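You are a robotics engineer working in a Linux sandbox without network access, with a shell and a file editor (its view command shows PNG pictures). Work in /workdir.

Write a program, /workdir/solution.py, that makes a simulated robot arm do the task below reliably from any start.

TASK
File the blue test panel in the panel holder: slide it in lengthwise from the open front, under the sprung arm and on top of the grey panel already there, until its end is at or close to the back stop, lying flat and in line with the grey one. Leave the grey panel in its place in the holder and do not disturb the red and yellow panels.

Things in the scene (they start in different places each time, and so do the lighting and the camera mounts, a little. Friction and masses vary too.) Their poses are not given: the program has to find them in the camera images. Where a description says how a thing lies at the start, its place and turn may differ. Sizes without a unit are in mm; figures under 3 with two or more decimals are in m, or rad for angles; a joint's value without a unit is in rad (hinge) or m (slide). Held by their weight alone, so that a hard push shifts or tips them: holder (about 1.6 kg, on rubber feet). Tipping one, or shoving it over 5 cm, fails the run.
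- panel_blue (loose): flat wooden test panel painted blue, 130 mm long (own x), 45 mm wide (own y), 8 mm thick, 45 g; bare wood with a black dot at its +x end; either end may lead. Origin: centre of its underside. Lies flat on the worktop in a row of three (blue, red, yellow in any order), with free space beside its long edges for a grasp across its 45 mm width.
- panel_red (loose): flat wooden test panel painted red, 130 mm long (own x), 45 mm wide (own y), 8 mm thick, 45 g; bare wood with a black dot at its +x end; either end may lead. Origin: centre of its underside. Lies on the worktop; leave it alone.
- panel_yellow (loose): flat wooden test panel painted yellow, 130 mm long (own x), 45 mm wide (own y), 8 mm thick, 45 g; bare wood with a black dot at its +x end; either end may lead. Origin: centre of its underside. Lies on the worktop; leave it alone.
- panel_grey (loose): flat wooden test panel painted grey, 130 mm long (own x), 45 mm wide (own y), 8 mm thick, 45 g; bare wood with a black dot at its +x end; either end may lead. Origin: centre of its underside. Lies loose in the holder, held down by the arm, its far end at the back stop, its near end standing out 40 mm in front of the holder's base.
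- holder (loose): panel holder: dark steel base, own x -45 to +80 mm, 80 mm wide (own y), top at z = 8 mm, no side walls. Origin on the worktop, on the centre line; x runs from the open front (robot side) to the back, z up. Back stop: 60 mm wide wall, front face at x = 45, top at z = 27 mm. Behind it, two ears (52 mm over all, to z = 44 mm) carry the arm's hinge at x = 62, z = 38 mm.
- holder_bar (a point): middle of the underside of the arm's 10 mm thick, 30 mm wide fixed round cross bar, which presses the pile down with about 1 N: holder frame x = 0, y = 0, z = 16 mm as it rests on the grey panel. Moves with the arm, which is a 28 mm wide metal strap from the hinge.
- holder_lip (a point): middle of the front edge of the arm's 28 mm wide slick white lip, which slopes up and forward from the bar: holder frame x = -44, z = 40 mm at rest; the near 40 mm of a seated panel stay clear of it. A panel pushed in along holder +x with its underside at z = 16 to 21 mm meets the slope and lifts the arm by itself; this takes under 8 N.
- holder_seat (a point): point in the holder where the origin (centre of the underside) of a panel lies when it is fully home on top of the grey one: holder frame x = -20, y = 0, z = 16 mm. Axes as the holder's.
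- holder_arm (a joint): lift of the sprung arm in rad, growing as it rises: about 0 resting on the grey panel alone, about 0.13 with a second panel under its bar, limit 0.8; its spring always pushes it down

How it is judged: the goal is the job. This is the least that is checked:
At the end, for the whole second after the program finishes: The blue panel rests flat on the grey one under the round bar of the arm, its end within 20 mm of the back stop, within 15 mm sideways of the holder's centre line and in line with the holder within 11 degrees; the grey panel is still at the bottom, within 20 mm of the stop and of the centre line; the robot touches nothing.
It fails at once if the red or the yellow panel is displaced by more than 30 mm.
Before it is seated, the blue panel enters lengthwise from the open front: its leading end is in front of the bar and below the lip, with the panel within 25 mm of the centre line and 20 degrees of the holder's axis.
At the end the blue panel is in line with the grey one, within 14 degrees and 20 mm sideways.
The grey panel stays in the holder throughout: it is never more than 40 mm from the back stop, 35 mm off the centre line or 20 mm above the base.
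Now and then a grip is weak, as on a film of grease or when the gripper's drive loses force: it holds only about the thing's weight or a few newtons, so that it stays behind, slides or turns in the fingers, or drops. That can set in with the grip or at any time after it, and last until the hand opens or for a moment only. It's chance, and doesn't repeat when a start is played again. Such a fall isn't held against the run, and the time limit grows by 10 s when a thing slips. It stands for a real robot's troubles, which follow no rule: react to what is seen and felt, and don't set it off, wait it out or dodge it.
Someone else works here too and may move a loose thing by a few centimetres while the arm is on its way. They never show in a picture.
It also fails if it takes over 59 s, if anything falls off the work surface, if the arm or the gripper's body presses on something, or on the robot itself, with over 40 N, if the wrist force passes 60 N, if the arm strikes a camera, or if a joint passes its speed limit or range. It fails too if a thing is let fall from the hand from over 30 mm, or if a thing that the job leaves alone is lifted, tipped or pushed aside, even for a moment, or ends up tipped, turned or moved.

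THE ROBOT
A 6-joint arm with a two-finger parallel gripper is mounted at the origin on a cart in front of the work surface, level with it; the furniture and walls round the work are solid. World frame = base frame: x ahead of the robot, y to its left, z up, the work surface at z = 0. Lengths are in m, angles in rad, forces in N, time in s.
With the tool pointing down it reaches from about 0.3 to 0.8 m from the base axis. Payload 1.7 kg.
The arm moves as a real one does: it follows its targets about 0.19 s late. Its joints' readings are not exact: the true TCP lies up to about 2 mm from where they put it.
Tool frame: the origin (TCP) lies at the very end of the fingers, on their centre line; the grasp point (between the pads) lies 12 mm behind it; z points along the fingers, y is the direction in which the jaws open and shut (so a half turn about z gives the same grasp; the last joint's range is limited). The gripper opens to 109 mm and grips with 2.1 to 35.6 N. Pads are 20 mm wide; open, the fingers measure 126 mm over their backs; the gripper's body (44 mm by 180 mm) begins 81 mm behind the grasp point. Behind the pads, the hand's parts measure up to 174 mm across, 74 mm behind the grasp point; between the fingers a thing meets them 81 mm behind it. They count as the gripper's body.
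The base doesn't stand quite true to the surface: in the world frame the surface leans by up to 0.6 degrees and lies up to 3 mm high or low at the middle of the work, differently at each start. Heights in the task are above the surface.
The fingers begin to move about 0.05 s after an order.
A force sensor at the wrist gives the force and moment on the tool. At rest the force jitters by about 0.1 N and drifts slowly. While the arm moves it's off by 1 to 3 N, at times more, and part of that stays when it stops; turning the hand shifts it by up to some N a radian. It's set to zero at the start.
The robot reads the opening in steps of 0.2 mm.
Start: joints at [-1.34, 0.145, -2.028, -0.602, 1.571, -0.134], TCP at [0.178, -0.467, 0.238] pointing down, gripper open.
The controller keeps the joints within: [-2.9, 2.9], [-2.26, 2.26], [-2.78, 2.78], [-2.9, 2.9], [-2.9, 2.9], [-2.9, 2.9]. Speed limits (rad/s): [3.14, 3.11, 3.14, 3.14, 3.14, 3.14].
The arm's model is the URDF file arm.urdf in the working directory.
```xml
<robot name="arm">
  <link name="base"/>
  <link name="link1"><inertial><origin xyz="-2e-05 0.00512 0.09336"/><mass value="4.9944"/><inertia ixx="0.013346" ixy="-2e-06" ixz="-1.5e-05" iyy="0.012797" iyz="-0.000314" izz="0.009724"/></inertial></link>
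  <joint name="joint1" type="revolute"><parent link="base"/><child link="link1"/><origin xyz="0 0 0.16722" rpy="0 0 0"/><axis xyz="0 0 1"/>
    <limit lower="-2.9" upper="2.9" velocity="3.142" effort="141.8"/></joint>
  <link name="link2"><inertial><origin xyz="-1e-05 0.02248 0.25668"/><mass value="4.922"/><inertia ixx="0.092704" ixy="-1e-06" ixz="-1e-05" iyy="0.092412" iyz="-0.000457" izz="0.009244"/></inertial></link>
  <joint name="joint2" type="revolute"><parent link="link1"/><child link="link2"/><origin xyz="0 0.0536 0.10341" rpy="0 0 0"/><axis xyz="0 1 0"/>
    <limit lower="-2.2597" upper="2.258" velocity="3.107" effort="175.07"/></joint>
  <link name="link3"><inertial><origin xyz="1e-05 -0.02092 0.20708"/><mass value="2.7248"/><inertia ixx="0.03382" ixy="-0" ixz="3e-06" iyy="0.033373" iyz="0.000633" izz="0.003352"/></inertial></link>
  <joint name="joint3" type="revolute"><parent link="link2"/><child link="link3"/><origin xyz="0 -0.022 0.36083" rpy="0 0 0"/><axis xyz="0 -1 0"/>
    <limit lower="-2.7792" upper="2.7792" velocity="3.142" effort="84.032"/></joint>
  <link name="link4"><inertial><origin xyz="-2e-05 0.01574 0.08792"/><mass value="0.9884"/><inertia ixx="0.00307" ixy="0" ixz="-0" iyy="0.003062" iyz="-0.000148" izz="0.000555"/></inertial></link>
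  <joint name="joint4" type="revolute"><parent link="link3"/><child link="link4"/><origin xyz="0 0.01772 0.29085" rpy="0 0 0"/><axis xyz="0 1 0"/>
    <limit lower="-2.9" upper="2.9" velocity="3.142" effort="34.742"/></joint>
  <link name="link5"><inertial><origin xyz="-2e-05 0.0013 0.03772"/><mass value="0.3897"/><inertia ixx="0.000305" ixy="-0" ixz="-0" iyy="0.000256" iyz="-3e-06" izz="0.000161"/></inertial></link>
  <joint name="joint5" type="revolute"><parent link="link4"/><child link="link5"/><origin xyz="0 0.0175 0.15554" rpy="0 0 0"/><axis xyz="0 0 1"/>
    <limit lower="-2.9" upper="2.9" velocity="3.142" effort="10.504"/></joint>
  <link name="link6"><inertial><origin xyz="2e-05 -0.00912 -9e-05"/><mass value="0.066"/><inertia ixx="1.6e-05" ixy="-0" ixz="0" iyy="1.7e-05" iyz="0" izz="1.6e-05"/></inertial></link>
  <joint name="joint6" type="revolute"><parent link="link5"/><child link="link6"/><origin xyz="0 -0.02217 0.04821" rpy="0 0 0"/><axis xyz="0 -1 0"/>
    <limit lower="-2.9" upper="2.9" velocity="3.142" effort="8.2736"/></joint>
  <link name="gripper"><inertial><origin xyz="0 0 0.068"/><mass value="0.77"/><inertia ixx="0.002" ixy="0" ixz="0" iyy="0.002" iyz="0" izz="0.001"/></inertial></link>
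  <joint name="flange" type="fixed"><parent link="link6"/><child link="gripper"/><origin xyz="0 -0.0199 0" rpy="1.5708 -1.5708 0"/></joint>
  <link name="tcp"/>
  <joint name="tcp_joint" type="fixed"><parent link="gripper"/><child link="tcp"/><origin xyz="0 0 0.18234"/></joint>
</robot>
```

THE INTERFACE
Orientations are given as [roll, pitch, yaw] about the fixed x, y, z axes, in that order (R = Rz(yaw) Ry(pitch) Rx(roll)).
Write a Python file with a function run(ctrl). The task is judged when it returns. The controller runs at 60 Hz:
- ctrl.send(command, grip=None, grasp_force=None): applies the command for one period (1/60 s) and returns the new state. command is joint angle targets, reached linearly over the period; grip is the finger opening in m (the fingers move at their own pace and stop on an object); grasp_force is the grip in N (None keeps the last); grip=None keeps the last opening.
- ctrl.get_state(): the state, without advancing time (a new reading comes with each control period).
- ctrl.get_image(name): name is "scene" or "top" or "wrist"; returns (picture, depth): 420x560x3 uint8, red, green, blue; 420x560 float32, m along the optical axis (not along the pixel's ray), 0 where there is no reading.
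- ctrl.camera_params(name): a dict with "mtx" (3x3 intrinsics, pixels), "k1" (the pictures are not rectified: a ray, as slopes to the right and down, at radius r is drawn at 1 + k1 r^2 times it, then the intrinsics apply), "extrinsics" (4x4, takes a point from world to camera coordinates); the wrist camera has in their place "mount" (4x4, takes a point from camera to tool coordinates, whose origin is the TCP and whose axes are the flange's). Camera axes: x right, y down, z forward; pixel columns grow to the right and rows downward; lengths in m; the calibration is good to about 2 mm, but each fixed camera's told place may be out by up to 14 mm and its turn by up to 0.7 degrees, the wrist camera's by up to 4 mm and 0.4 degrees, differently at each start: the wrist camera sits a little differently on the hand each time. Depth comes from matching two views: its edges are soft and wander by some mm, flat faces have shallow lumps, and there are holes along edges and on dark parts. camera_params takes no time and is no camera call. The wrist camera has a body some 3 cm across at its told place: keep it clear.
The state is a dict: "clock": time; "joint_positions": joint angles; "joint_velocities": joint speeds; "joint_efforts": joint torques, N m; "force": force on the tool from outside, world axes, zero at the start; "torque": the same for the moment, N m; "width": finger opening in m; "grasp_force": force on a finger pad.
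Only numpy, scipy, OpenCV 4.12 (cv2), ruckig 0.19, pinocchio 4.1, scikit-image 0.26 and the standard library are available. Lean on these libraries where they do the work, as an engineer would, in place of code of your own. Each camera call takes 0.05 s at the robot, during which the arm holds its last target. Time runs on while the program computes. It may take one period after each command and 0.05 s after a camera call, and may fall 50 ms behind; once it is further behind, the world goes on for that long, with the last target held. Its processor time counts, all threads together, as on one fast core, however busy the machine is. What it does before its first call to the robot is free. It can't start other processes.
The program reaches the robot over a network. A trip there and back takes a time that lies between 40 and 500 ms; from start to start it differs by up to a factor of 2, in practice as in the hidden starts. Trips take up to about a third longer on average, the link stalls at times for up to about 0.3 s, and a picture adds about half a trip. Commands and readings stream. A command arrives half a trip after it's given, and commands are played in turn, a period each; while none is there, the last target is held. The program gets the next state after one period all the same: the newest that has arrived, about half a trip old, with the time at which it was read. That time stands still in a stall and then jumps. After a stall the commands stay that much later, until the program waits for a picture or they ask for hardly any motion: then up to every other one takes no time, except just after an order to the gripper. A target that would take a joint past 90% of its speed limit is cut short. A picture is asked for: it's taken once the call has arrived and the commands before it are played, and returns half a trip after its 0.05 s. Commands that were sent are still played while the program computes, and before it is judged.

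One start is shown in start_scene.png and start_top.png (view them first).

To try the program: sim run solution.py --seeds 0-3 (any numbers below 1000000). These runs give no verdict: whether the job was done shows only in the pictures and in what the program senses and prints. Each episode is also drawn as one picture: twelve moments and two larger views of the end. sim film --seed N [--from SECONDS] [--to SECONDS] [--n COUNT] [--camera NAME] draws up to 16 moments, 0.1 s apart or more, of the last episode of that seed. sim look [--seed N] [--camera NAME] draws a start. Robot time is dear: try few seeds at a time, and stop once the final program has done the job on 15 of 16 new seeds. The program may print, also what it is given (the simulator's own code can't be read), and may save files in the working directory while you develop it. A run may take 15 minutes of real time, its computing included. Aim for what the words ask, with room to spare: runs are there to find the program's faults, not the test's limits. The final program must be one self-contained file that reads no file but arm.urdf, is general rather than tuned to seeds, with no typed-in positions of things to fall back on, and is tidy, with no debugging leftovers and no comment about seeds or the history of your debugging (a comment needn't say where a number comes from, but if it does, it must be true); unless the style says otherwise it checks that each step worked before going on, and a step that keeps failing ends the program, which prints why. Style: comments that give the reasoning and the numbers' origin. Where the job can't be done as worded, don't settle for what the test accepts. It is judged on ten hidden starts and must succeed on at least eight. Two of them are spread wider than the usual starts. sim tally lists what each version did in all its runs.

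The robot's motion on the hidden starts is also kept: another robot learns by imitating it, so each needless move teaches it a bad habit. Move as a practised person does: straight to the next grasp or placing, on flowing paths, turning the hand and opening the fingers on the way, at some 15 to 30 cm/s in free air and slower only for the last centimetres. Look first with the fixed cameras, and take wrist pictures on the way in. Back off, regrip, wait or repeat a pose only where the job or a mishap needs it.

View /workdir/start_scene.png

View /workdir/start_top.png

```bash
cd /workdir; ls -la; sim --help; sim run --help; sim film --help; sim look --help; nproc; python -V
```

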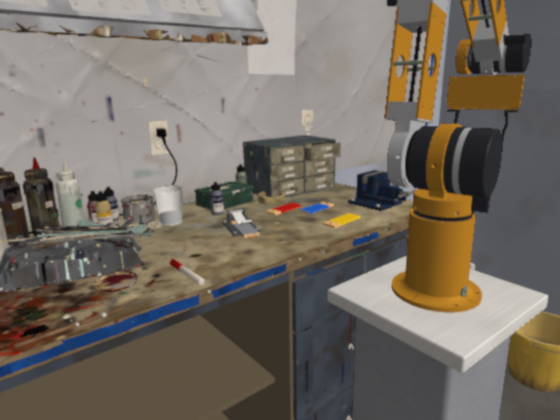

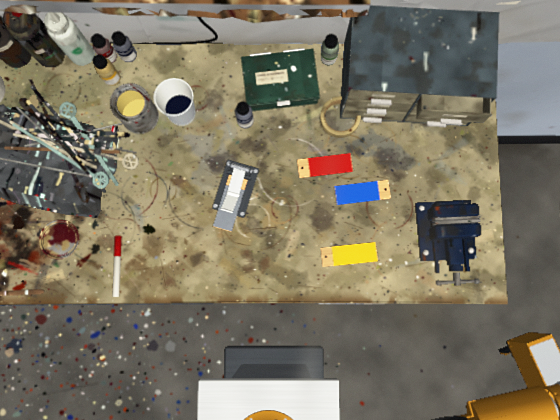

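```text
total 664
drwxr-xr-x  3 agent agent   4096 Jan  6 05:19 .
drwxr-xr-x 23 root  root    4096 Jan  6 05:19 ..
-rw-r--r--  1 agent agent   3046 Jan  1  1970 arm.urdf
drwxr-xr-x  2 agent agent   4096 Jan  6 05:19 pics
-rw-r--r--  1 agent agent 270592 Jan  1  1970 start_scene.png
-rw-r--r--  1 agent agent 388620 Jan  1  1970 start_top.png
usage: sim [-h] {run,look,film,tally} ...

positional arguments:
  {run,look,film,tally}

options:
  -h, --help            show this help message and exit
usage: sim run [-h] [--seeds SEEDS] [--film] program

positional arguments:
  program

options:
  -h, --help     show this help message and exit
  --seeds SEEDS
  --film
usage: sim film [-h] [--seed SEED] [--from START] [--to STOP] [--n N]
                [--camera CAMERA]

options:
  -h, --help       show this help message and exit
  --seed SEED
  --from START
  --to STOP
  --n N
  --camera CAMERA
usage: sim look [-h] [--seed SEED] [--camera CAMERA]

options:
  -h, --help       show this help message and exit
  --seed SEED
  --camera CAMERA
4
Python 3.13.15
```

```bash
cd /workdir; mkdir -p data; cat > probe.py <<'E'
import numpy as np, pickle, time, os
def run(ctrl):
    d={}
    s=ctrl.get_state(); print(s)
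    for n in ("top","scene","wrist"):
        d[n]=(ctrl.get_image(n),ctrl.camera_params(n)); print(n, ctrl.get_state()["clock"], d[n][1])
    d['s']=s
    pickle.dump(d,open("data/p_%d.pkl"%time.time_ns(),"wb"))
E
sim run probe.py --seeds 0-7 | head -120; ls data pics; cat arm.urdf | head -5
```

```text
seed 0: ran (1.93 s)
  peaks (forces smoothed over 0.04 s; joint_speed as a share of its limit): {'wrist_N': 0.09, 'joint_speed': 0.0}
  printed:
    {'clock': 0.0, 'joint_positions': array([-1.33999986,  0.14560031, -2.02908962, -0.60192808,  1.57079825,
           -0.13400277]), 'joint_velocities': array([ 0.00159485, -0.00071314, -0.00284813, -0.0004374 , -0.00215922,
            0.00013133]), 'joint_efforts': array([-2.83950453e-02, -1.72097761e+01,  1.72361825e+01, -3.19731932e+00,
           -2.38875057e-03,  9.96206171e-03]), 'force': array([0., 0., 0.]), 'torque': array([-6.39075178e-05, -8.99199192e-04,  5.43934943e-04]), 'grasp_force': 0.0, 'width': 0.10887000000000001}
    top 0.15 {'mtx': array([[584.10652021,   0.        , 284.0137149 ],
           [  0.        , 584.10652021, 211.49335108],
           [  0.        ,   0.        ,   1.        ]]), 'k1': 0.08632365163423868, 'extrinsics': array([[-0.00308879, -0.99998761, -0.00390379, -0.00133536],
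           [-0.98510153,  0.00371401, -0.17193364,  0.54854948],
           [ 0.17194601,  0.00331456, -0.9851008 ,  1.28155481],
           [ 0.        ,  0.        ,  0.        ,  1.        ]])}
    scene 0.3667 {'mtx': array([[427.29641517,   0.        , 278.07219386],
           [  0.        , 427.29641517, 205.03823463],
           [  0.        ,   0.        ,   1.        ]]), 'k1': 0.03586586853220226, 'extrinsics': array([[-0.64746658, -0.76141388, -0.03218593,  0.29702343],
           [-0.20457382,  0.21433208, -0.95509754,  0.16029881],
           [ 0.734123  , -0.61180934, -0.2945382 ,  0.86338897],
           [ 0.        ,  0.        ,  0.        ,  1.        ]])}
    wrist 0.5583 {'mtx': array([[339.62408687,   0.        , 281.04094073],
           [  0.        , 339.62408687, 211.10215287],
           [  0.        ,   0.        ,   1.        ]]), 'k1': -0.04173126957329635, 'mount': array([[ 4.09816076e-04, -9.70961563e-01, -2.39235188e-01,
             6.62943675e-02],
           [ 9.99999838e-01,  4.92123414e-04, -2.84309803e-04,
             8.07315355e-03],
           [ 3.93787128e-04, -2.39235032e-01,  9.70961608e-01,
            -1.61856928e-01],
           [ 0.00000000e+00,  0.00000000e+00,  0.00000000e+00,
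             1.00000000e+00]])}
seed 1: ran (2.29 s)
  peaks (forces smoothed over 0.04 s; joint_speed as a share of its limit): {'wrist_N': 0.01, 'joint_speed': 0.0}
  printed:
    {'clock': 0.0, 'joint_positions': array([-1.34000383,  0.1456048 , -2.02911696, -0.60192947,  1.57079283,
           -0.13399898]), 'joint_velocities': array([-0.00058801,  0.00053697, -0.00244501, -0.00057353,  0.00293204,
            0.00210185]), 'joint_efforts': array([  0.1630266 , -17.33144225,  12.99597835,  -3.19041886,
             0.0329039 ,   0.02318985]), 'force': array([0., 0., 0.]), 'torque': array([0.01042223, 0.00694775, 0.00392721]), 'grasp_force': 0.0, 'width': 0.10887000000000001}
    top 0.2417 {'mtx': array([[584.10652021,   0.        , 284.0137149 ],
           [  0.        , 584.10652021, 211.49335108],
           [  0.        ,   0.        ,   1.        ]]), 'k1': 0.08632365163423868, 'extrinsics': array([[-1.88282248e-02, -9.99822491e-01, -6.96463705e-04,
            -2.62305138e-05],
           [-9.89915573e-01,  1.87394724e-02, -1.40413638e-01,
             5.06513804e-01],
           [ 1.40401764e-01, -1.95429926e-03, -9.90092685e-01,
             1.28642884e+00],
           [ 0.00000000e+00,  0.00000000e+00,  0.00000000e+00,
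             1.00000000e+00]])}
    scene 0.5583 {'mtx': array([[427.29641517,   0.        , 278.07219386],
           [  0.        , 427.29641517, 205.03823463],
           [  0.        ,   0.        ,   1.        ]]), 'k1': 0.03586586853220226, 'extrinsics': array([[-0.62114514, -0.78369035, -0.00285505,  0.34405101],
           [-0.22942532,  0.18532126, -0.95552083,  0.16749585],
           [ 0.74936156, -0.59286209, -0.29490981,  0.85128514],
           [ 0.        ,  0.        ,  0.        ,  1.        ]])}
    wrist 0.875 {'mtx': array([[339.62408687,   0.        , 281.04094073],
           [  0.        , 339.62408687, 211.10215287],
           [  0.        ,   0.        ,   1.        ]]), 'k1': -0.04173126957329635, 'mount': array([[ 4.09816076e-04, -9.70961563e-01, -2.39235188e-01,
             6.62945374e-02],
           [ 9.99999838e-01,  4.92123414e-04, -2.84309803e-04,
             8.07124161e-03],
           [ 3.93787128e-04, -2.39235032e-01,  9.70961608e-01,
            -1.61860045e-01],
           [ 0.00000000e+00,  0.00000000e+00,  0.00000000e+00,
             1.00000000e+00]])}
seed 2: ran (2.1 s)
  peaks (forces smoothed over 0.04 s; joint_speed as a share of its limit): {'wrist_N': 0.01, 'joint_speed': 0.0}
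  printed:
    {'clock': 0.0, 'joint_positions': array([-1.33999529,  0.14560061, -2.02912072, -0.60192782,  1.57079816,
           -0.13399821]), 'joint_velocities': array([-0.00079843, -0.00123989,  0.00167697,  0.00034986,  0.00158816,
           -0.00231721]), 'joint_efforts': array([-7.20959715e-02, -1.72442740e+01,  1.30225523e+01, -3.19851168e+00,
           -1.84726872e-03, -1.80072722e-02]), 'force': array([0., 0., 0.]), 'torque': array([-0.00015999,  0.00151412,  0.00114179]), 'grasp_force': 0.0, 'width': 0.10887000000000001}
    top 0.25 {'mtx': array([[584.10652021,   0.        , 284.0137149 ],
           [  0.        , 584.10652021, 211.49335108],
           [  0.        ,   0.        ,   1.        ]]), 'k1': 0.08632365163423868, 'extrinsics': array([[-0.03028251, -0.99939866, -0.01689061,  0.00375744],
           [-0.98439219,  0.0327502 , -0.17291453,  0.53537325],
           [ 0.17336372,  0.0113907 , -0.984792  ,  1.30715102],
           [ 0.        ,  0.        ,  0.        ,  1.        ]])}
    scene 0.4917 {'mtx': array([[427.29641517,   0.        , 278.07219386],
           [  0.        , 427.29641517, 205.03823463],
           [  0.        ,   0.        ,   1.        ]]), 'k1': 0.03586586853220226, 'extrinsics': array([[-0.62940098, -0.77702458, -0.00933831,  0.30538591],
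           [-0.22678241,  0.19516448, -0.95419105,  0.15849738],
           [ 0.74325241, -0.59845102, -0.29905222,  0.86768568],
           [ 0.        ,  0.        ,  0.        ,  1.        ]])}
    wrist 0.7333 {'mtx': array([[339.62408687,   0.        , 281.04094073],
           [  0.        , 339.62408687, 211.10215287],
           [  0.        ,   0.        ,   1.        ]]), 'k1': -0.04173126957329635, 'mount': array([[ 4.09816076e-04, -9.70961563e-01, -2.39235188e-01,
             6.62895125e-02],
           [ 9.99999838e-01,  4.92123414e-04, -2.84309803e-04,
             8.07209702e-03],
           [ 3.93787128e-04, -2.39235032e-01,  9.70961608e-01,
            -1.61865036e-01],
           [ 0.00000000e+00,  0.00000000e+00,  0.00000000e+00,
             1.00000000e+00]])}
seed 3: ran (2.33 s)
  peaks (forces smoothed over 0.04 s; joint_speed as a share of its limit): {'wrist_N': 0.07, 'joint_speed': 0.0}
  printed:
    {'clock': 0.0, 'joint_positions': array([-1.33999421,  0.14560119, -2.02911886, -0.60192895,  1.5708059 ,
           -0.1339999 ]), 'joint_velocities': array([-0.00124128,  0.00152427,  0.00032458,  0.00151753, -0.00030655,
           -0.00144996]), 'joint_efforts': array([-1.79954365e-01, -2.43704282e+01,  1.29729365e+01, -3.16646436e+00,
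            4.38566401e-03, -3.64034422e-03]), 'force': array([0., 0., 0.]), 'torque': array([-0.00820484,  0.0012851 ,  0.00625476]), 'grasp_force': 0.0, 'width': 0.10887000000000001}
    top 0.25 {'mtx': array([[584.10652021,   0.        , 284.0137149 ],
           [  0.        , 584.10652021, 211.49335108],
           [  0.        ,   0.        ,   1.        ]]), 'k1': 0.08632365163423868, 'extrinsics': array([[-1.20323897e-02, -9.99922526e-01, -3.18788925e-03,
            -1.49463541e-02],
           [-9.86170971e-01,  1.23938068e-02, -1.65267082e-01,
             5.26084430e-01],
           [ 1.65293789e-01,  1.15524589e-03, -9.86243696e-01,
             1.30060366e+00],
           [ 0.00000000e+00,  0.00000000e+00,  0.00000000e+00,
             1.00000000e+00]])}
    scene 0.5833 {'mtx': array([[427.29641517,   0.        , 278.07219386],
           [  0.        , 427.29641517, 205.03823463],
           [  0.        ,   0.        ,   1.        ]]), 'k1': 0.03586586853220226, 'extrinsics': array([[-0.61631806, -0.78734164,  0.0156586 ,  0.32547218],
           [-0.22570302,  0.15755692, -0.96137088,  0.18154387],
           [ 0.7544602 , -0.59604443, -0.27481056,  0.86089661],
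           [ 0.        ,  0.        ,  0.        ,  1.        ]])}
    wrist 0.9 {'mtx': array([[339.62408687,   0.        , 281.04094073],
           [  0.        , 339.62408687, 211.10215287],
           [  0.        ,   0.        ,   1.        ]]), 'k1': -0.04173126957329635, 'mount': array([[ 4.09816076e-04, -9.70961563e-01, -2.39235188e-01,
             6.62931736e-02],
           [ 9.99999838e-01,  4.92123414e-04, -2.84309803e-04,
             8.07304707e-03],
data:
p_1799212860033835604.pkl
p_1799212860053115602.pkl
p_1799212860060038262.pkl
p_1799212860154480326.pkl
p_1799212863086713362.pkl
p_1799212863151672228.pkl
p_1799212863167415667.pkl
p_1799212863209146994.pkl

pics:
<robot name="arm">
  <link name="base"/>
  <link name="link1"><inertial><origin xyz="-2e-05 0.00512 0.09336"/><mass value="4.9944"/><inertia ixx="0.013346" ixy="-2e-06" ixz="-1.5e-05" iyy="0.012797" iyz="-0.000314" izz="0.009724"/></inertial></link>
  <joint name="joint1" type="revolute"><parent link="base"/><child link="link1"/><origin xyz="0 0 0.16722" rpy="0 0 0"/><axis xyz="0 0 1"/>
    <limit lower="-2.9" upper="2.9" velocity="3.142" effort="141.8"/></joint>
```

```bash
cd /workdir; sim run probe.py --seeds 8-23 | grep -E "^seed|  wrist " | cut -c1-40; cat > v.py <<'E'
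import pickle,glob,cv2,numpy as np
fs=sorted(glob.glob('data/p_*.pkl'))
ims=[pickle.load(open(f,'rb'))['top'][0][0] for f in fs]
for k in range(2):
    cv2.imwrite(f'tops{k}.png',np.vstack([np.hstack([i[:340] for i in ims[12*k+r*3:12*k+r*3+3]]) for r in range(4)])[:,:,::-1])
d=pickle.load(open(fs[0],'rb'))
def dv(x,lo,hi): return cv2.applyColorMap(np.clip((x-lo)/(hi-lo)*255,0,255).astype('u1'),cv2.COLORMAP_TURBO)
cv2.imwrite('o.png',np.vstack([np.hstack([d['top'][0][0][:,:,::-1],dv(d['top'][0][1],1.25,1.45)]),np.hstack([d['wrist'][0][0][:,:,::-1],dv(d['wrist'][0][1],0,1.2)])]))
E
python v.py; ls pics
```

View /workdir/tops0.png

View /workdir/tops1.png

View /workdir/o.png

```text
seed 8: ran (2.37 s)
    wrist 0.9833 {'mtx': array([[339.624
seed 9: ran (2.27 s)
    wrist 0.875 {'mtx': array([[339.6240
seed 10: ran (2.24 s)
    wrist 0.8583 {'mtx': array([[339.624
seed 11: ran (2.17 s)
    wrist 0.8 {'mtx': array([[339.624086
seed 12: ran (2.28 s)
    wrist 0.8833 {'mtx': array([[339.624
seed 13: ran (2.06 s)
    wrist 0.6917 {'mtx': array([[339.624
seed 14: ran (1.97 s)
    wrist 0.625 {'mtx': array([[339.6240
seed 15: ran (1.93 s)
    wrist 0.5667 {'mtx': array([[339.624
seed 16: ran (1.99 s)
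    wrist 0.6333 {'mtx': array([[339.624
seed 17: ran (2.21 s)
    wrist 0.825 {'mtx': array([[339.6240
seed 18: ran (1.96 s)
    wrist 0.6083 {'mtx': array([[339.624
seed 19: ran (2.18 s)
    wrist 0.7667 {'mtx': array([[339.624
seed 20: ran (2.33 s)
    wrist 0.9417 {'mtx': array([[339.624
seed 21: ran (2.42 s)
    wrist 1.0083 {'mtx': array([[339.624
seed 22: ran (2.23 s)
    wrist 0.85 {'mtx': array([[339.62408
seed 23: ran (2.18 s)
    wrist 0.8 {'mtx': array([[339.624086
```

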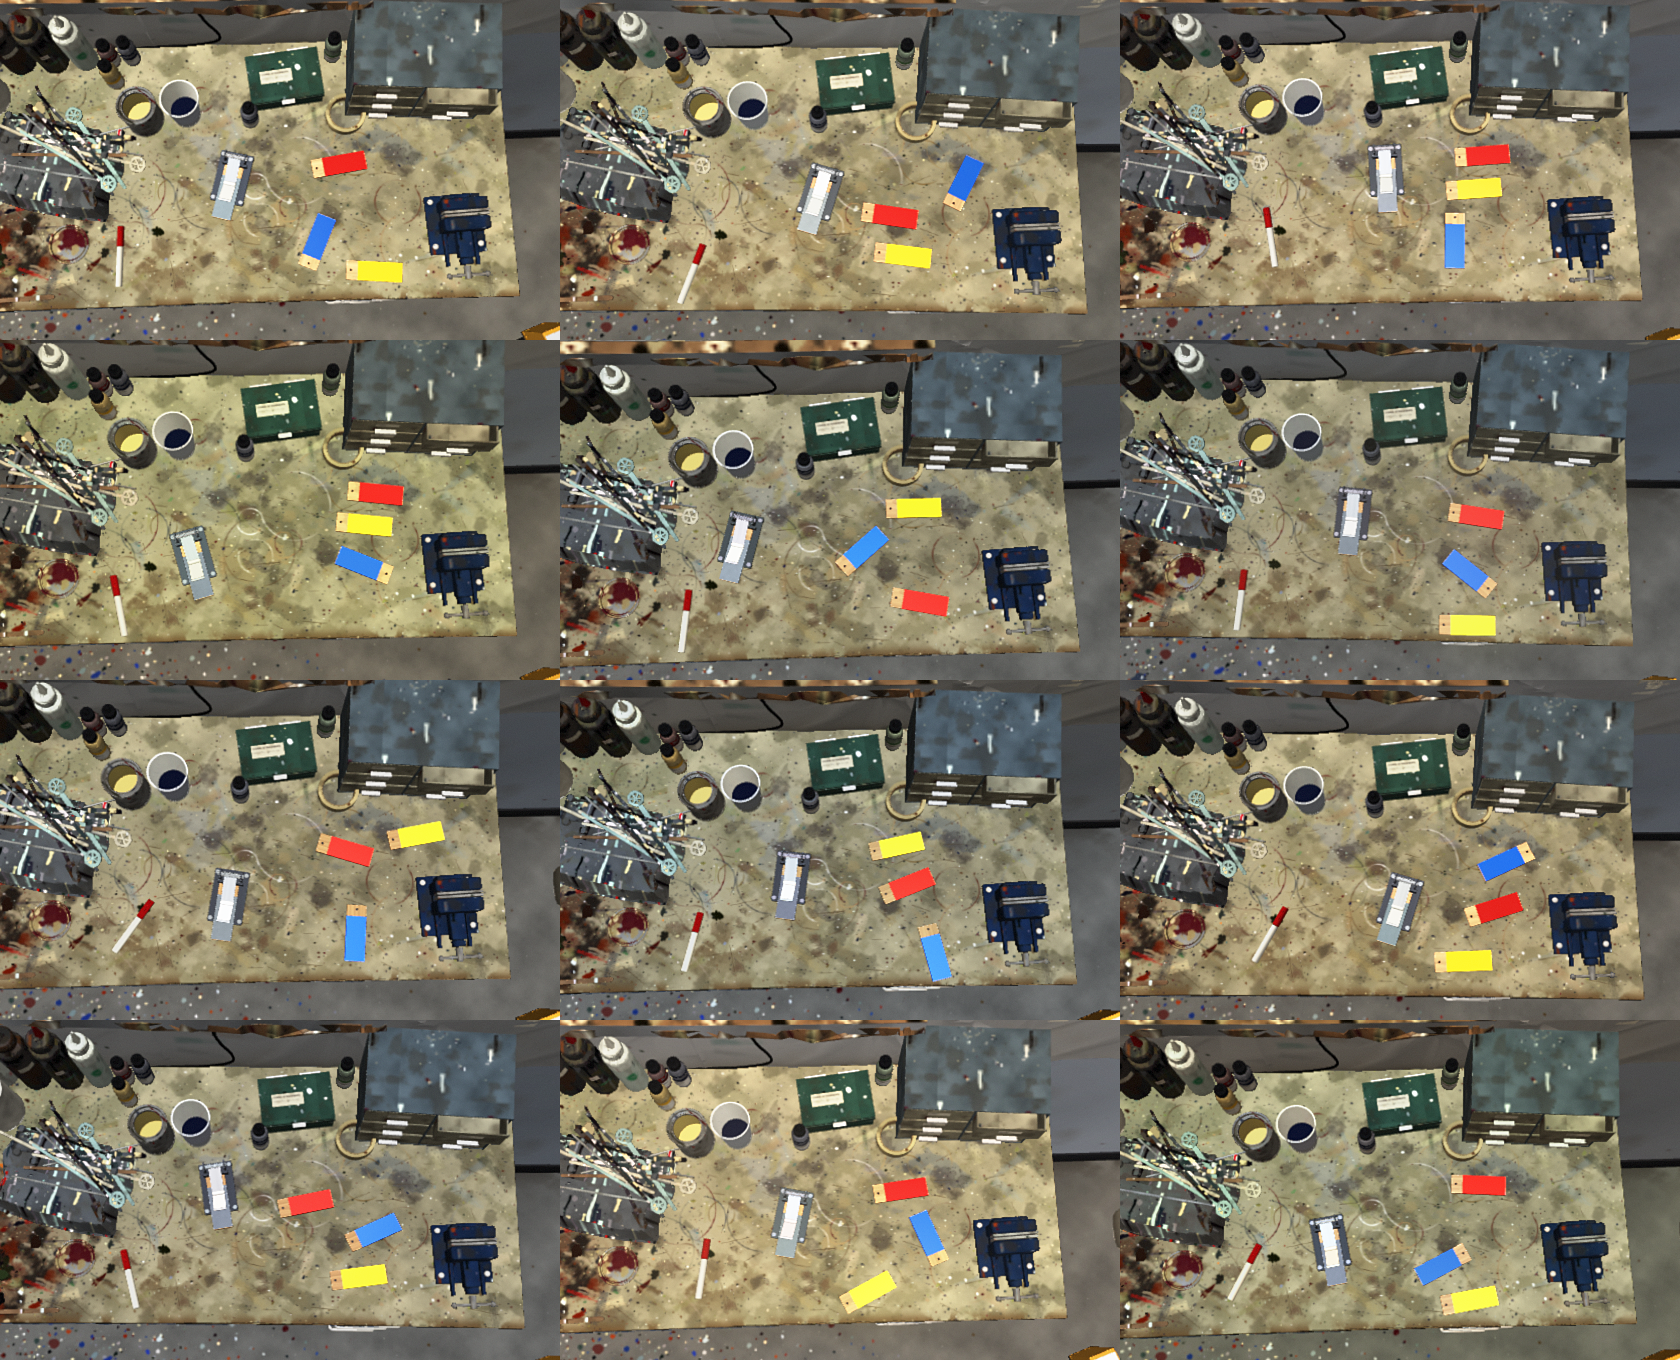

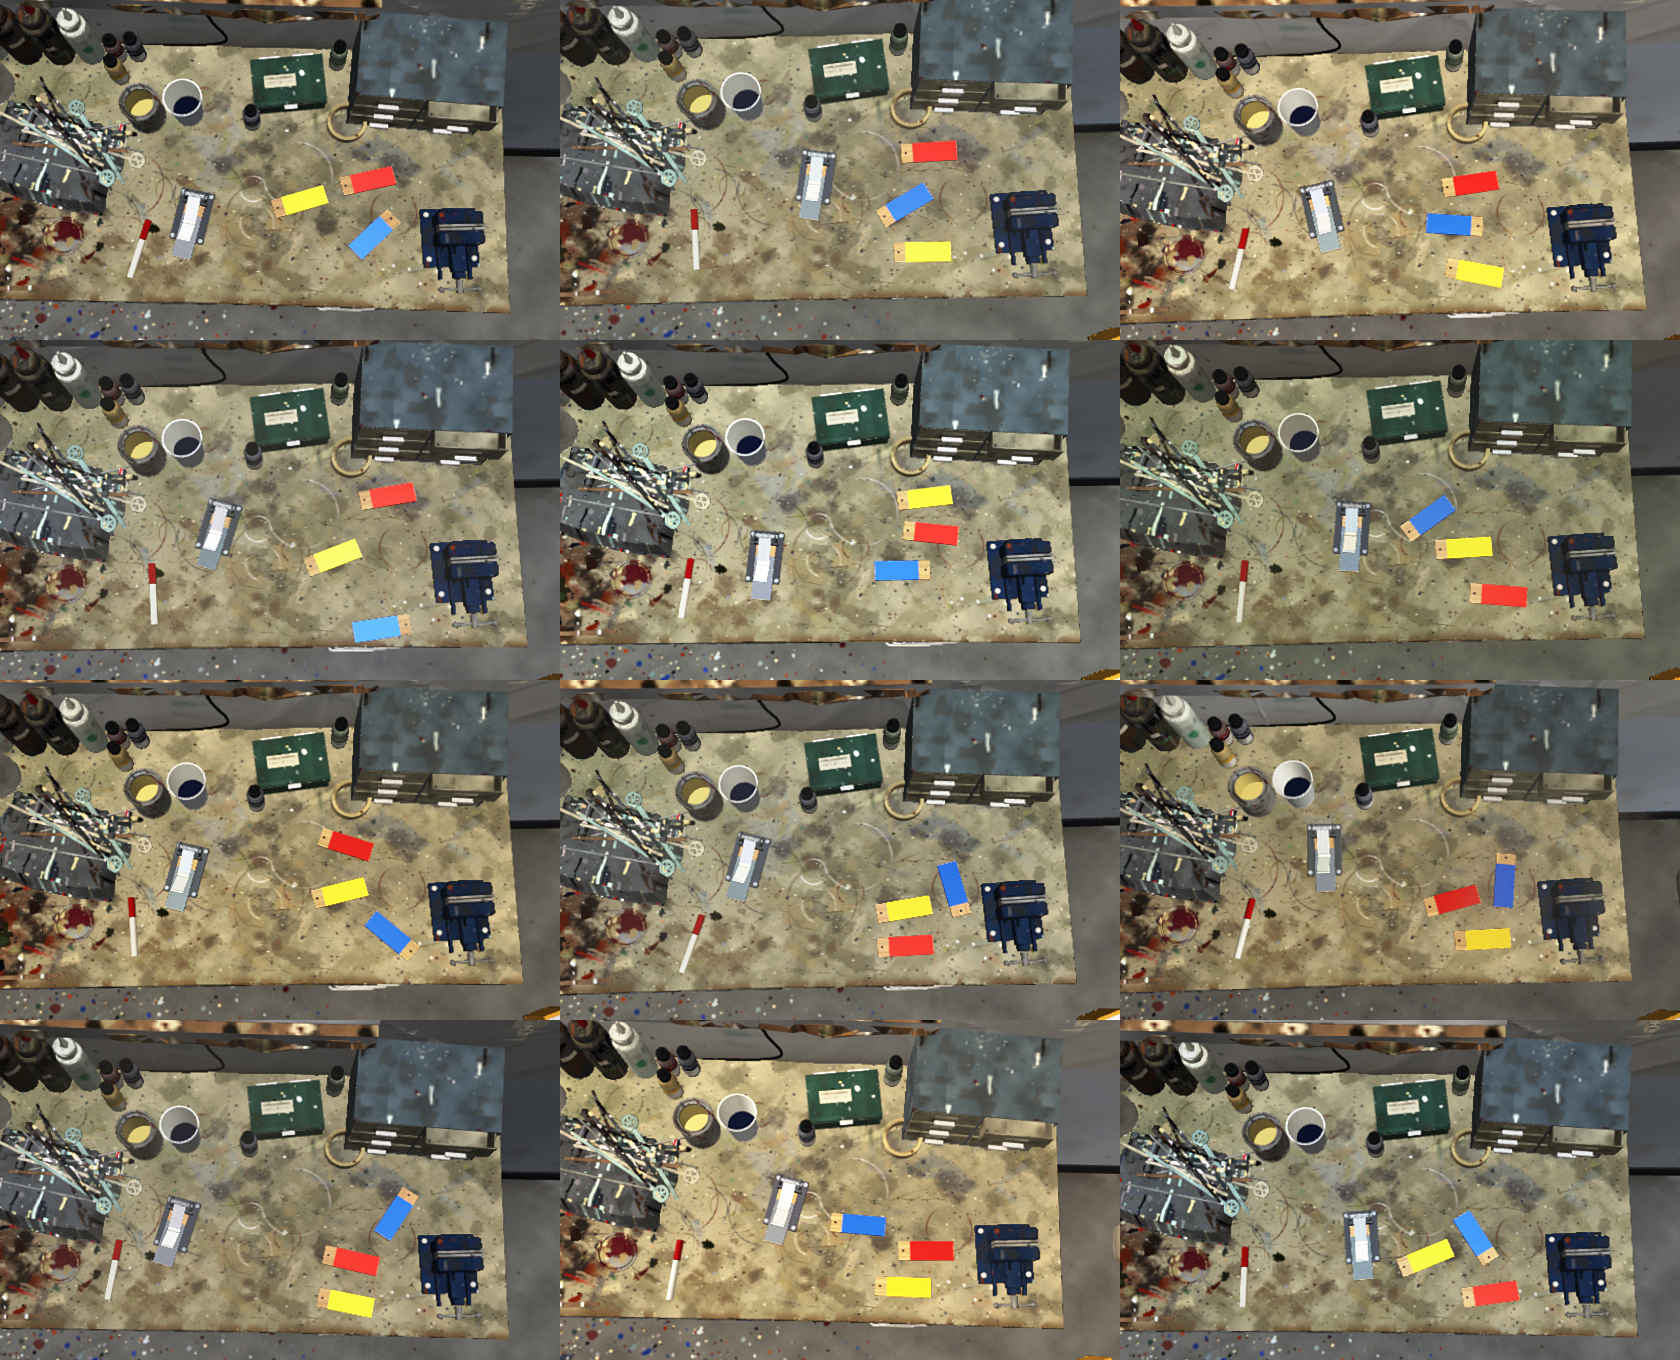

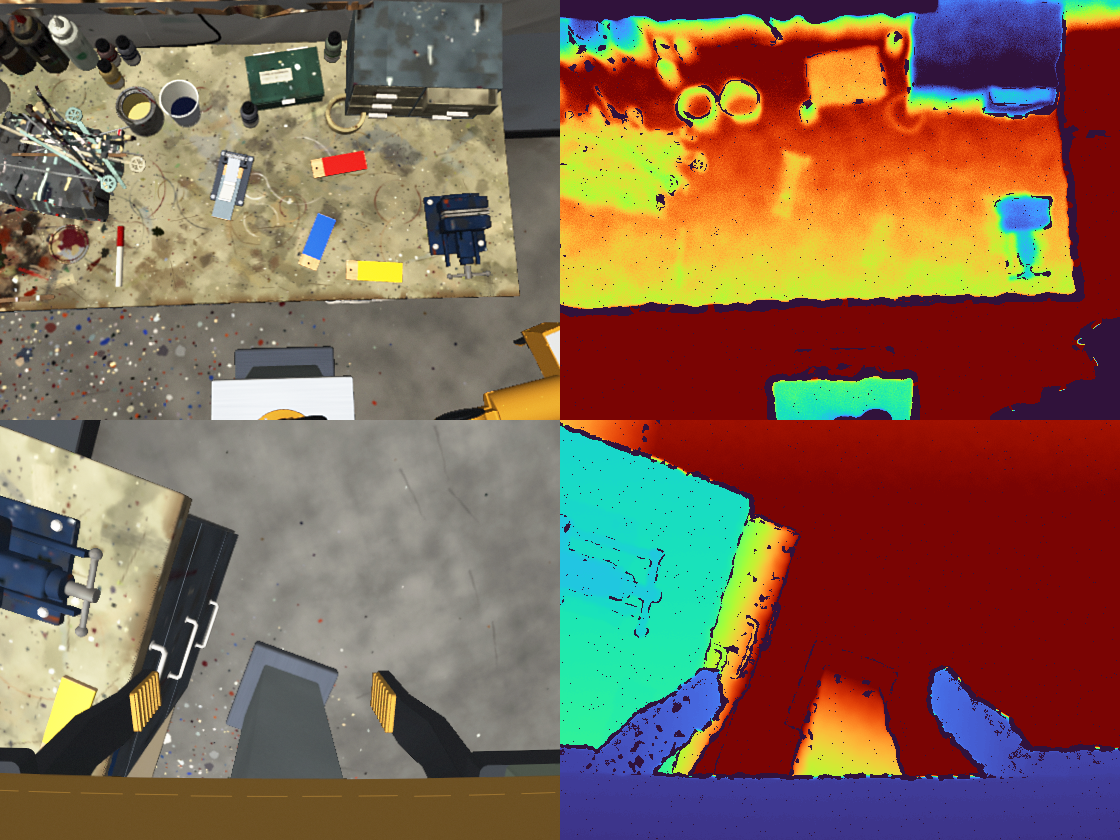

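```bash
cd /workdir; cat > v.py <<'E'
import pickle,glob,cv2,numpy as np
fs=sorted(glob.glob('data/p_*.pkl'))
D=[pickle.load(open(f,'rb')) for f in fs]
rows=[]
for d in D[:8]:
    im=d['wrist'][0][0]
    rows.append(cv2.resize(np.hstack([im[240:320,120:175],im[240:320,360:415]]),None,fx=4,fy=4,interpolation=cv2.INTER_CUBIC))
cv2.imwrite('o.png',np.vstack([np.hstack(rows[:4]),np.hstack(rows[4:])])[:,:,::-1])
for d in D:
    im,dep=d['wrist'][0]; hsv=cv2.cvtColor(im,cv2.COLOR_RGB2HSV)
    m=((hsv[...,0]>10)&(hsv[...,0]<26)&(hsv[...,1]>120)&(hsv[...,2]>120)).astype('u1'); m[:235]=0;m[325:]=0;m[:,:115]=0
    m=cv2.morphologyEx(m,cv2.MORPH_CLOSE,np.ones((3,3)))
    o=[]
    for a,b in((115,175),(355,420)):
        v,u=np.nonzero(m[:,a:b]);u+=a; z=dep[v,u]
        o+=[u.mean(),v.mean(),len(u),np.median(z[z>0])*1e3]
    print(np.round(o,1), np.round(d['wrist'][1]['mount'][:3,3]*1e3,1))
d=D[0];(im,dep),p=d['top']
v,u=np.mgrid[:420,:560];K=p['mtx']
xy=cv2.undistortPoints(np.dstack([u,v]).reshape(-1,1,2).astype('f8'),K,np.array([p['k1'],0,0,0])).reshape(420,560,2)
P=np.dstack([xy*dep[...,None],dep]);T=np.linalg.inv(p['extrinsics']);W=P@T[:3,:3].T+T[:3,3]
print(T[:3,3])
for n,(u,v) in dict(vice=(465,212),vice2=(465,245),cab=(420,50),box=(280,75),bottle=(250,108),cup=(180,82),holder=(230,185),table=(290,200),t2=(380,240),t3=(180,270),edge=(300,296),tray=(80,170)).items(): print(n,W[v,u].round(3))
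cv2.imwrite('o2.png',np.hstack([cv2.resize(im[135:235,180:280,::-1],None,fx=6,fy=6,interpolation=cv2.INTER_CUBIC),cv2.resize(cv2.applyColorMap(np.clip((W[...,2]+.02)/.17*255,0,255).astype('u1'),cv2.COLORMAP_TURBO),(800,600))]))
E
python v.py
```

View /workdir/o.png

View /workdir/o2.png

```text
[ 144.6  282.3 1132.   153.3  382.9  283.8  950.   151.4] [  66.3    8.1 -161.9]
[ 144.   283.3 1170.   152.1  385.2  282.6 1001.   152.5] [  66.3    8.1 -161.9]
[ 140.6  277.9 1293.   150.1  383.8  277.9 1060.   150.8] [  66.3    8.1 -161.9]
[ 136.   280.  1294.   153.6  376.9  280.1 1008.   151.6] [  66.3    8.1 -161.9]
[ 146.   270.9 1056.   157.3  379.5  270.2  843.   156.4] [  66.3    8.1 -161.9]
[ 143.   278.9 1208.   151.4  386.2  278.6 1021.   151.4] [  66.3    8.1 -161.9]
[ 140.   278.4 1120.   151.9  379.5  277.5  815.   152.1] [  66.3    8.1 -161.9]
[ 146.5  267.1 1079.   156.   382.9  268.1  861.   155. ] [  66.3    8.1 -161.9]
[ 146.7  280.6 1194.   155.3  383.6  281.6 1034.   154.5] [  66.3    8.1 -161.9]
[ 146.   276.  1151.   153.   386.   276.5  993.   152.1] [  66.3    8.1 -161.9]
[ 138.7  279.2 1245.   155.7  375.6  278.7  960.   154.7] [  66.3    8.1 -161.9]
[ 138.8  278.7 1264.   153.   379.5  279.5  941.   151.8] [  66.3    8.1 -161.9]
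[ 138.7  277.4 1223.   150.2  383.6  277.8 1003.   150.3] [  66.3    8.1 -161.9]
[ 145.2  277.8 1282.   151.1  388.2  278.8 1094.   150.2] [  66.3    8.1 -161.9]
[ 144.   281.3 1192.   153.5  384.6  281.9  960.   153.7] [  66.3    8.1 -161.9]
[ 132.4  277.2 1275.   151.2  375.4  276.8  917.   151. ] [  66.3    8.1 -161.9]
[ 139.3  282.2 1291.   151.4  382.3  283.2 1051.   150.6] [  66.3    8.1 -161.9]
[ 137.8  273.3 1325.   149.   383.3  275.  1084.   148.1] [  66.3    8.1 -161.9]
[ 141.7  284.3 1207.   150.1  385.2  285.7  986.   149.7] [  66.3    8.1 -161.9]
[ 138.   277.3 1303.   153.3  378.   278.7 1003.   151.9] [  66.3    8.1 -161.9]
[ 141.3  277.6 1354.   151.   384.   277.2 1050.   149.9] [  66.3    8.1 -161.9]
[ 142.7  273.  1138.   153.8  382.8  273.7  925.   151.7] [  66.3    8.1 -161.9]
[ 140.6  281.2 1341.   150.9  385.2  282.1 1120.   150.1] [  66.3    8.1 -161.9]
[ 145.7  277.5 1091.   156.   382.1  277.   901.   154.8] [  66.3    8.1 -161.9]
[ 0.30051848 -0.02866777  1.37990914]
vice [ 0.51  -0.409  0.107]
vice2 [ 0.442 -0.412  0.075]
cab [ 0.845 -0.313  0.204]
box [ 0.86  -0.014  0.068]
bottle [0.767 0.056 0.106]
cup [0.842 0.219 0.087]
holder [0.606 0.113 0.032]
table [ 0.57  -0.028  0.006]
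t2 [ 0.466 -0.236  0.012]
t3 [0.411 0.234 0.013]
edge [ 0.342 -0.044  0.006]
tray [0.646 0.455 0.06 ]
```

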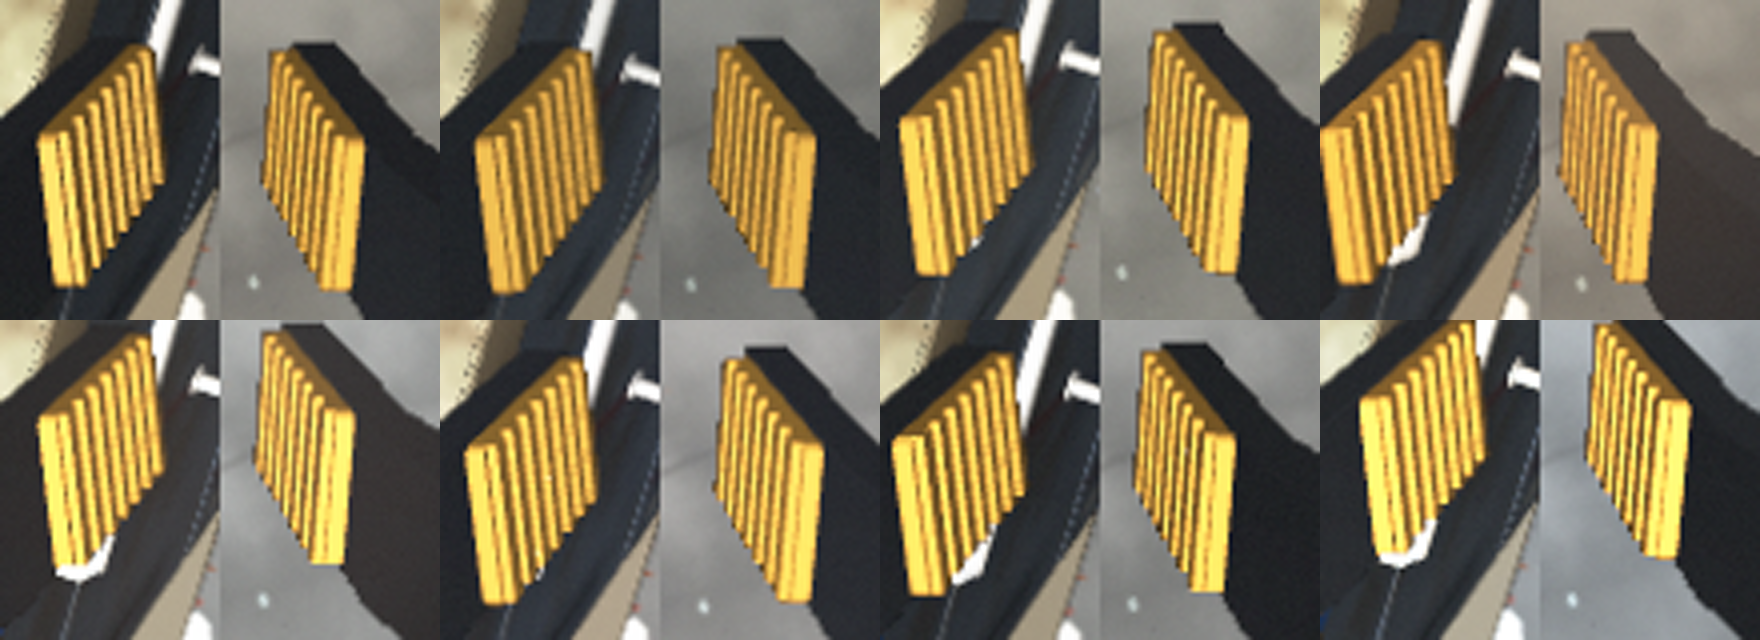

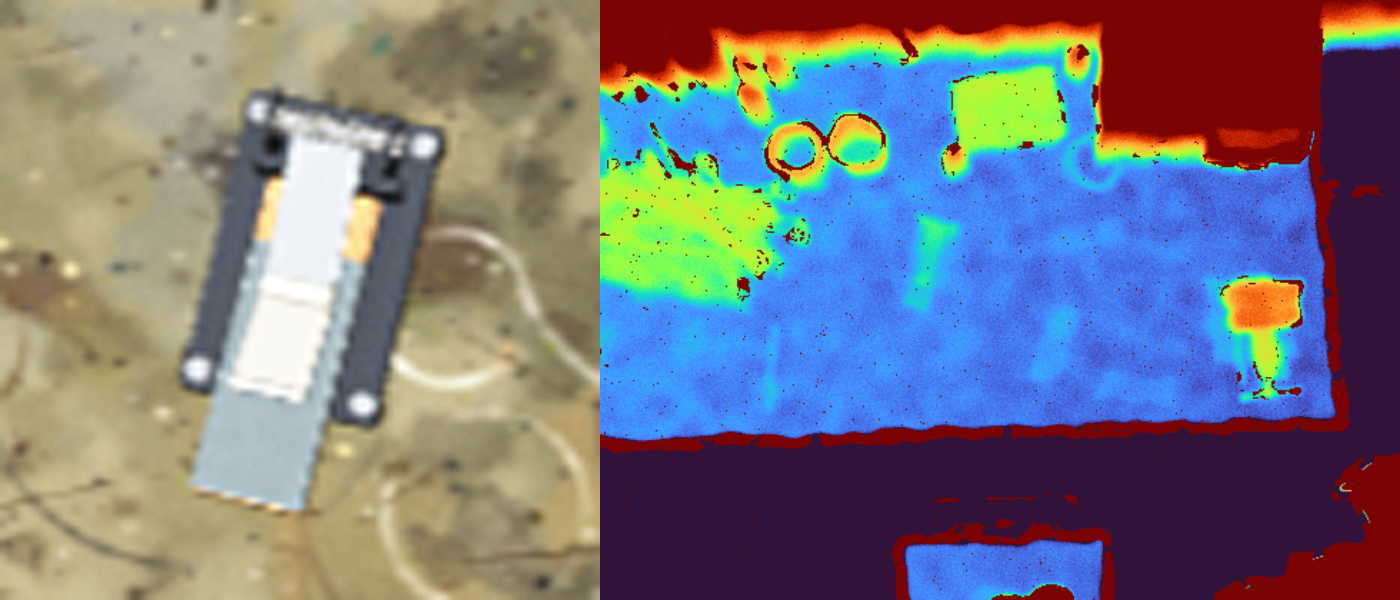

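```bash
cd /workdir; cat > base.py <<'E'
import numpy as np, cv2, pinocchio as pin
from ruckig import InputParameter, Ruckig, Trajectory
DT=1/60
class Kin:
    def __init__(s):
        s.m=pin.buildModelFromUrdf("arm.urdf"); s.d=s.m.createData(); s.f=s.m.getFrameId("tcp")
    def fk(s,q):
        pin.framesForwardKinematics(s.m,s.d,np.asarray(q)); return s.d.oMf[s.f].homogeneous.copy()
    def ik(s,T,q):
        q=q.copy(); G=pin.SE3(T)
        for _ in range(30):
            pin.framesForwardKinematics(s.m,s.d,q)
            e=pin.log6(s.d.oMf[s.f].actInv(G)).vector
            if np.abs(e).max()<1e-6: break
            J=pin.computeFrameJacobian(s.m,s.d,q,s.f,pin.LOCAL)
            q+=np.linalg.solve(J.T@J+1e-6*np.eye(6),J.T@e)
        return q
def down(p):
    c,s=np.cos(p[3]),np.sin(p[3])
    return np.array([[c,s,0,p[0]],[s,-c,0,p[1]],[0,0,-1,p[2]],[0,0,0,1.]])
def cloud(dep,p,T):
    v,u=np.mgrid[:420,:560]
    xy=cv2.undistortPoints(np.dstack([u,v]).reshape(-1,1,2).astype('f8'),p['mtx'],np.array([p['k1'],0,0,0])).reshape(420,560,2)
    return np.dstack([xy*dep[...,None],dep])@T[:3,:3].T+T[:3,3]
def proj(P,p,T):
    c=(P-T[:3,3])@T[:3,:3]; r=c[...,:2]/c[...,2:]
    r=r*(1+p['k1']*(r**2).sum(-1,keepdims=True))
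    return (r*p['mtx'][0,0]+p['mtx'][:2,2]).astype('f4')
def rough(im,dep,p):
    T=np.linalg.inv(p['extrinsics']);W=cloud(dep,p,T)
    hsv=cv2.cvtColor(im,cv2.COLOR_RGB2HSV)
    m=((hsv[...,0]>98)&(hsv[...,0]<120)&(hsv[...,1]>110)&(hsv[...,2]>120)&(dep>0)&(abs(W[...,2])<.05)).astype('u1')
    n,l,st,_=cv2.connectedComponentsWithStats(m);k=1+st[1:,4].argmax();P=W[l==k]
    a=np.linalg.svd(P[:,:2]-P[:,:2].mean(0),full_matrices=False)[2][0]; a*=np.sign(a[0])
    b=np.r_[P.mean(0),np.arctan2(a[1],a[0])]
    m=((W[...,2]>.017+b[2]-.008)&(W[...,2]<.07)&(W[...,0]>.45)&(W[...,0]<.74)&(W[...,1]>-.1)&(W[...,1]<.28)&(hsv[...,1]<40)&(hsv[...,2]>150)).astype('u1')
    n,l,st,_=cv2.connectedComponentsWithStats(m);k=1+st[1:,4].argmax();P=W[l==k]
    a=np.linalg.svd(P[:,:2]-P[:,:2].mean(0),full_matrices=False)[2][0]; a*=np.sign(a[0])
    return b,np.r_[P.mean(0),np.arctan2(a[1],a[0])]
E
cat > probe2.py <<'E'
import pickle,time
exec(open('base.py').read())
def run(ctrl):
    K=Kin(); log=[]; pics={}
    s=ctrl.get_state(); q=s['joint_positions'].copy(); T=K.fk(q); cur=np.r_[T[:3,3],np.arctan2(T[1,0],T[0,0])]
    def pic(tag,n='wrist'):
        s0=ctrl.get_state(); r=ctrl.get_image(n); pics[tag]=(r,ctrl.camera_params(n),s0,ctrl.get_state(),len(log))
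    def step(p,**k):
        nonlocal q,cur
        q=K.ik(down(p),q); cur=np.array(p); s=ctrl.send(q,**k); log.append((q.copy(),s)); return s
    def go(p,t,**k):
        a=cur.copy();n=int(t*60)
        for i in range(1,n+1):
            u=i/n; step(a+(np.array(p)-a)*(10*u**3-15*u**4+6*u**5),**k)
    def hold(t,**k): go(cur,t,**k)
    pic('top','top');pic('w0')
    b,h=rough(*pics['top'][0],pics['top'][1]); print(b,h)
    g=b[:2]-.035*np.array([np.cos(b[3]),np.sin(b[3])])
    go([*g,.2,b[3]],2.2,grip=.066);go([*g,.08,b[3]],1.);pic('hov_moving');hold(.5);pic('hov')
    R=np.array([[np.cos(h[3]),-np.sin(h[3])],[np.sin(h[3]),np.cos(h[3])]])
    go([*(h[:2]+R@[-.15,-.07]),.12,h[3]],2);hold(.4);pic('look')
    go([*(h[:2]+R@[-.06,0]),.11,h[3]],1);hold(.4);pic('above')
    go([*(h[:2]+R@[-.15,0]),.08,h[3]],1);hold(.4);pic('pre')
    go([*cur[:2],.012,h[3]],1);hold(.4);pic('low');s=log[-1][1];f0=s['force'][2]
    while s['force'][2]-f0<3 and cur[2]>-.012: s=step(cur-[0,0,.004/60,0])
    hold(.5);pic('touch');go(cur+[0,0,.03,0],.6);hold(.6,grip=0.);hold(.6,grip=.06)
    pickle.dump((pics,log,b,h),open("data/q_%d.pkl"%time.time_ns(),"wb"))
E
sim run probe2.py --seeds 0-3; ls pics data/q*
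```

```text
seed 0: ran (18.09 s)
  peaks (forces smoothed over 0.04 s; joint_speed as a share of its limit): {'wrist_N': 40.01, 'joint_speed': 0.27}
  printed:
    [ 0.63451842 -0.28838763  0.01312513 -0.4774225 ] [ 0.58226641  0.05920994  0.03410493 -0.28331177]
seed 1: ran (19.96 s)
  peaks (forces smoothed over 0.04 s; joint_speed as a share of its limit): {'wrist_N': 47.86, 'joint_speed': 0.43}
  printed:
    [ 4.82284170e-01 -1.81855229e-01 -3.05516747e-04  1.18917026e+00] [0.49845432 0.19947955 0.02268684 0.31380515]
seed 2: ran (19.39 s)
  peaks (forces smoothed over 0.04 s; joint_speed as a share of its limit): {'wrist_N': 39.03, 'joint_speed': 0.3}; upsets: ['panel_blue was moved 19 mm at 3.1 s']
  printed:
    [ 0.47923446 -0.09248033  0.01520771 -0.41318363] [ 0.60997625  0.114744    0.03422763 -0.25083904]
seed 3: stopped at 17.82 s: the force at the wrist passed 60 N (17.82 s)
  peaks (forces smoothed over 0.04 s; joint_speed as a share of its limit): {'wrist_N': 60.13, 'joint_speed': 0.32}; upsets: ['panel_blue was moved 25 mm at 2.2 s']
  printed:
    [ 0.45066223 -0.13769983  0.00953942 -0.03919456] [0.61097706 0.02117445 0.03242985 0.04431168]
seed 0 drawn, picture: /workdir/pics/film_28_0.png
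seed 1 drawn, picture: /workdir/pics/film_28_1.png
seed 2 drawn, picture: /workdir/pics/film_28_2.png
seed 3 drawn, picture: /workdir/pics/film_28_3.png
4 run
data/q_1799213056338136143.pkl
data/q_1799213056666652503.pkl
data/q_1799213057148823105.pkl

pics:
film_28_0.png
film_28_1.png
film_28_2.png
film_28_3.png
```

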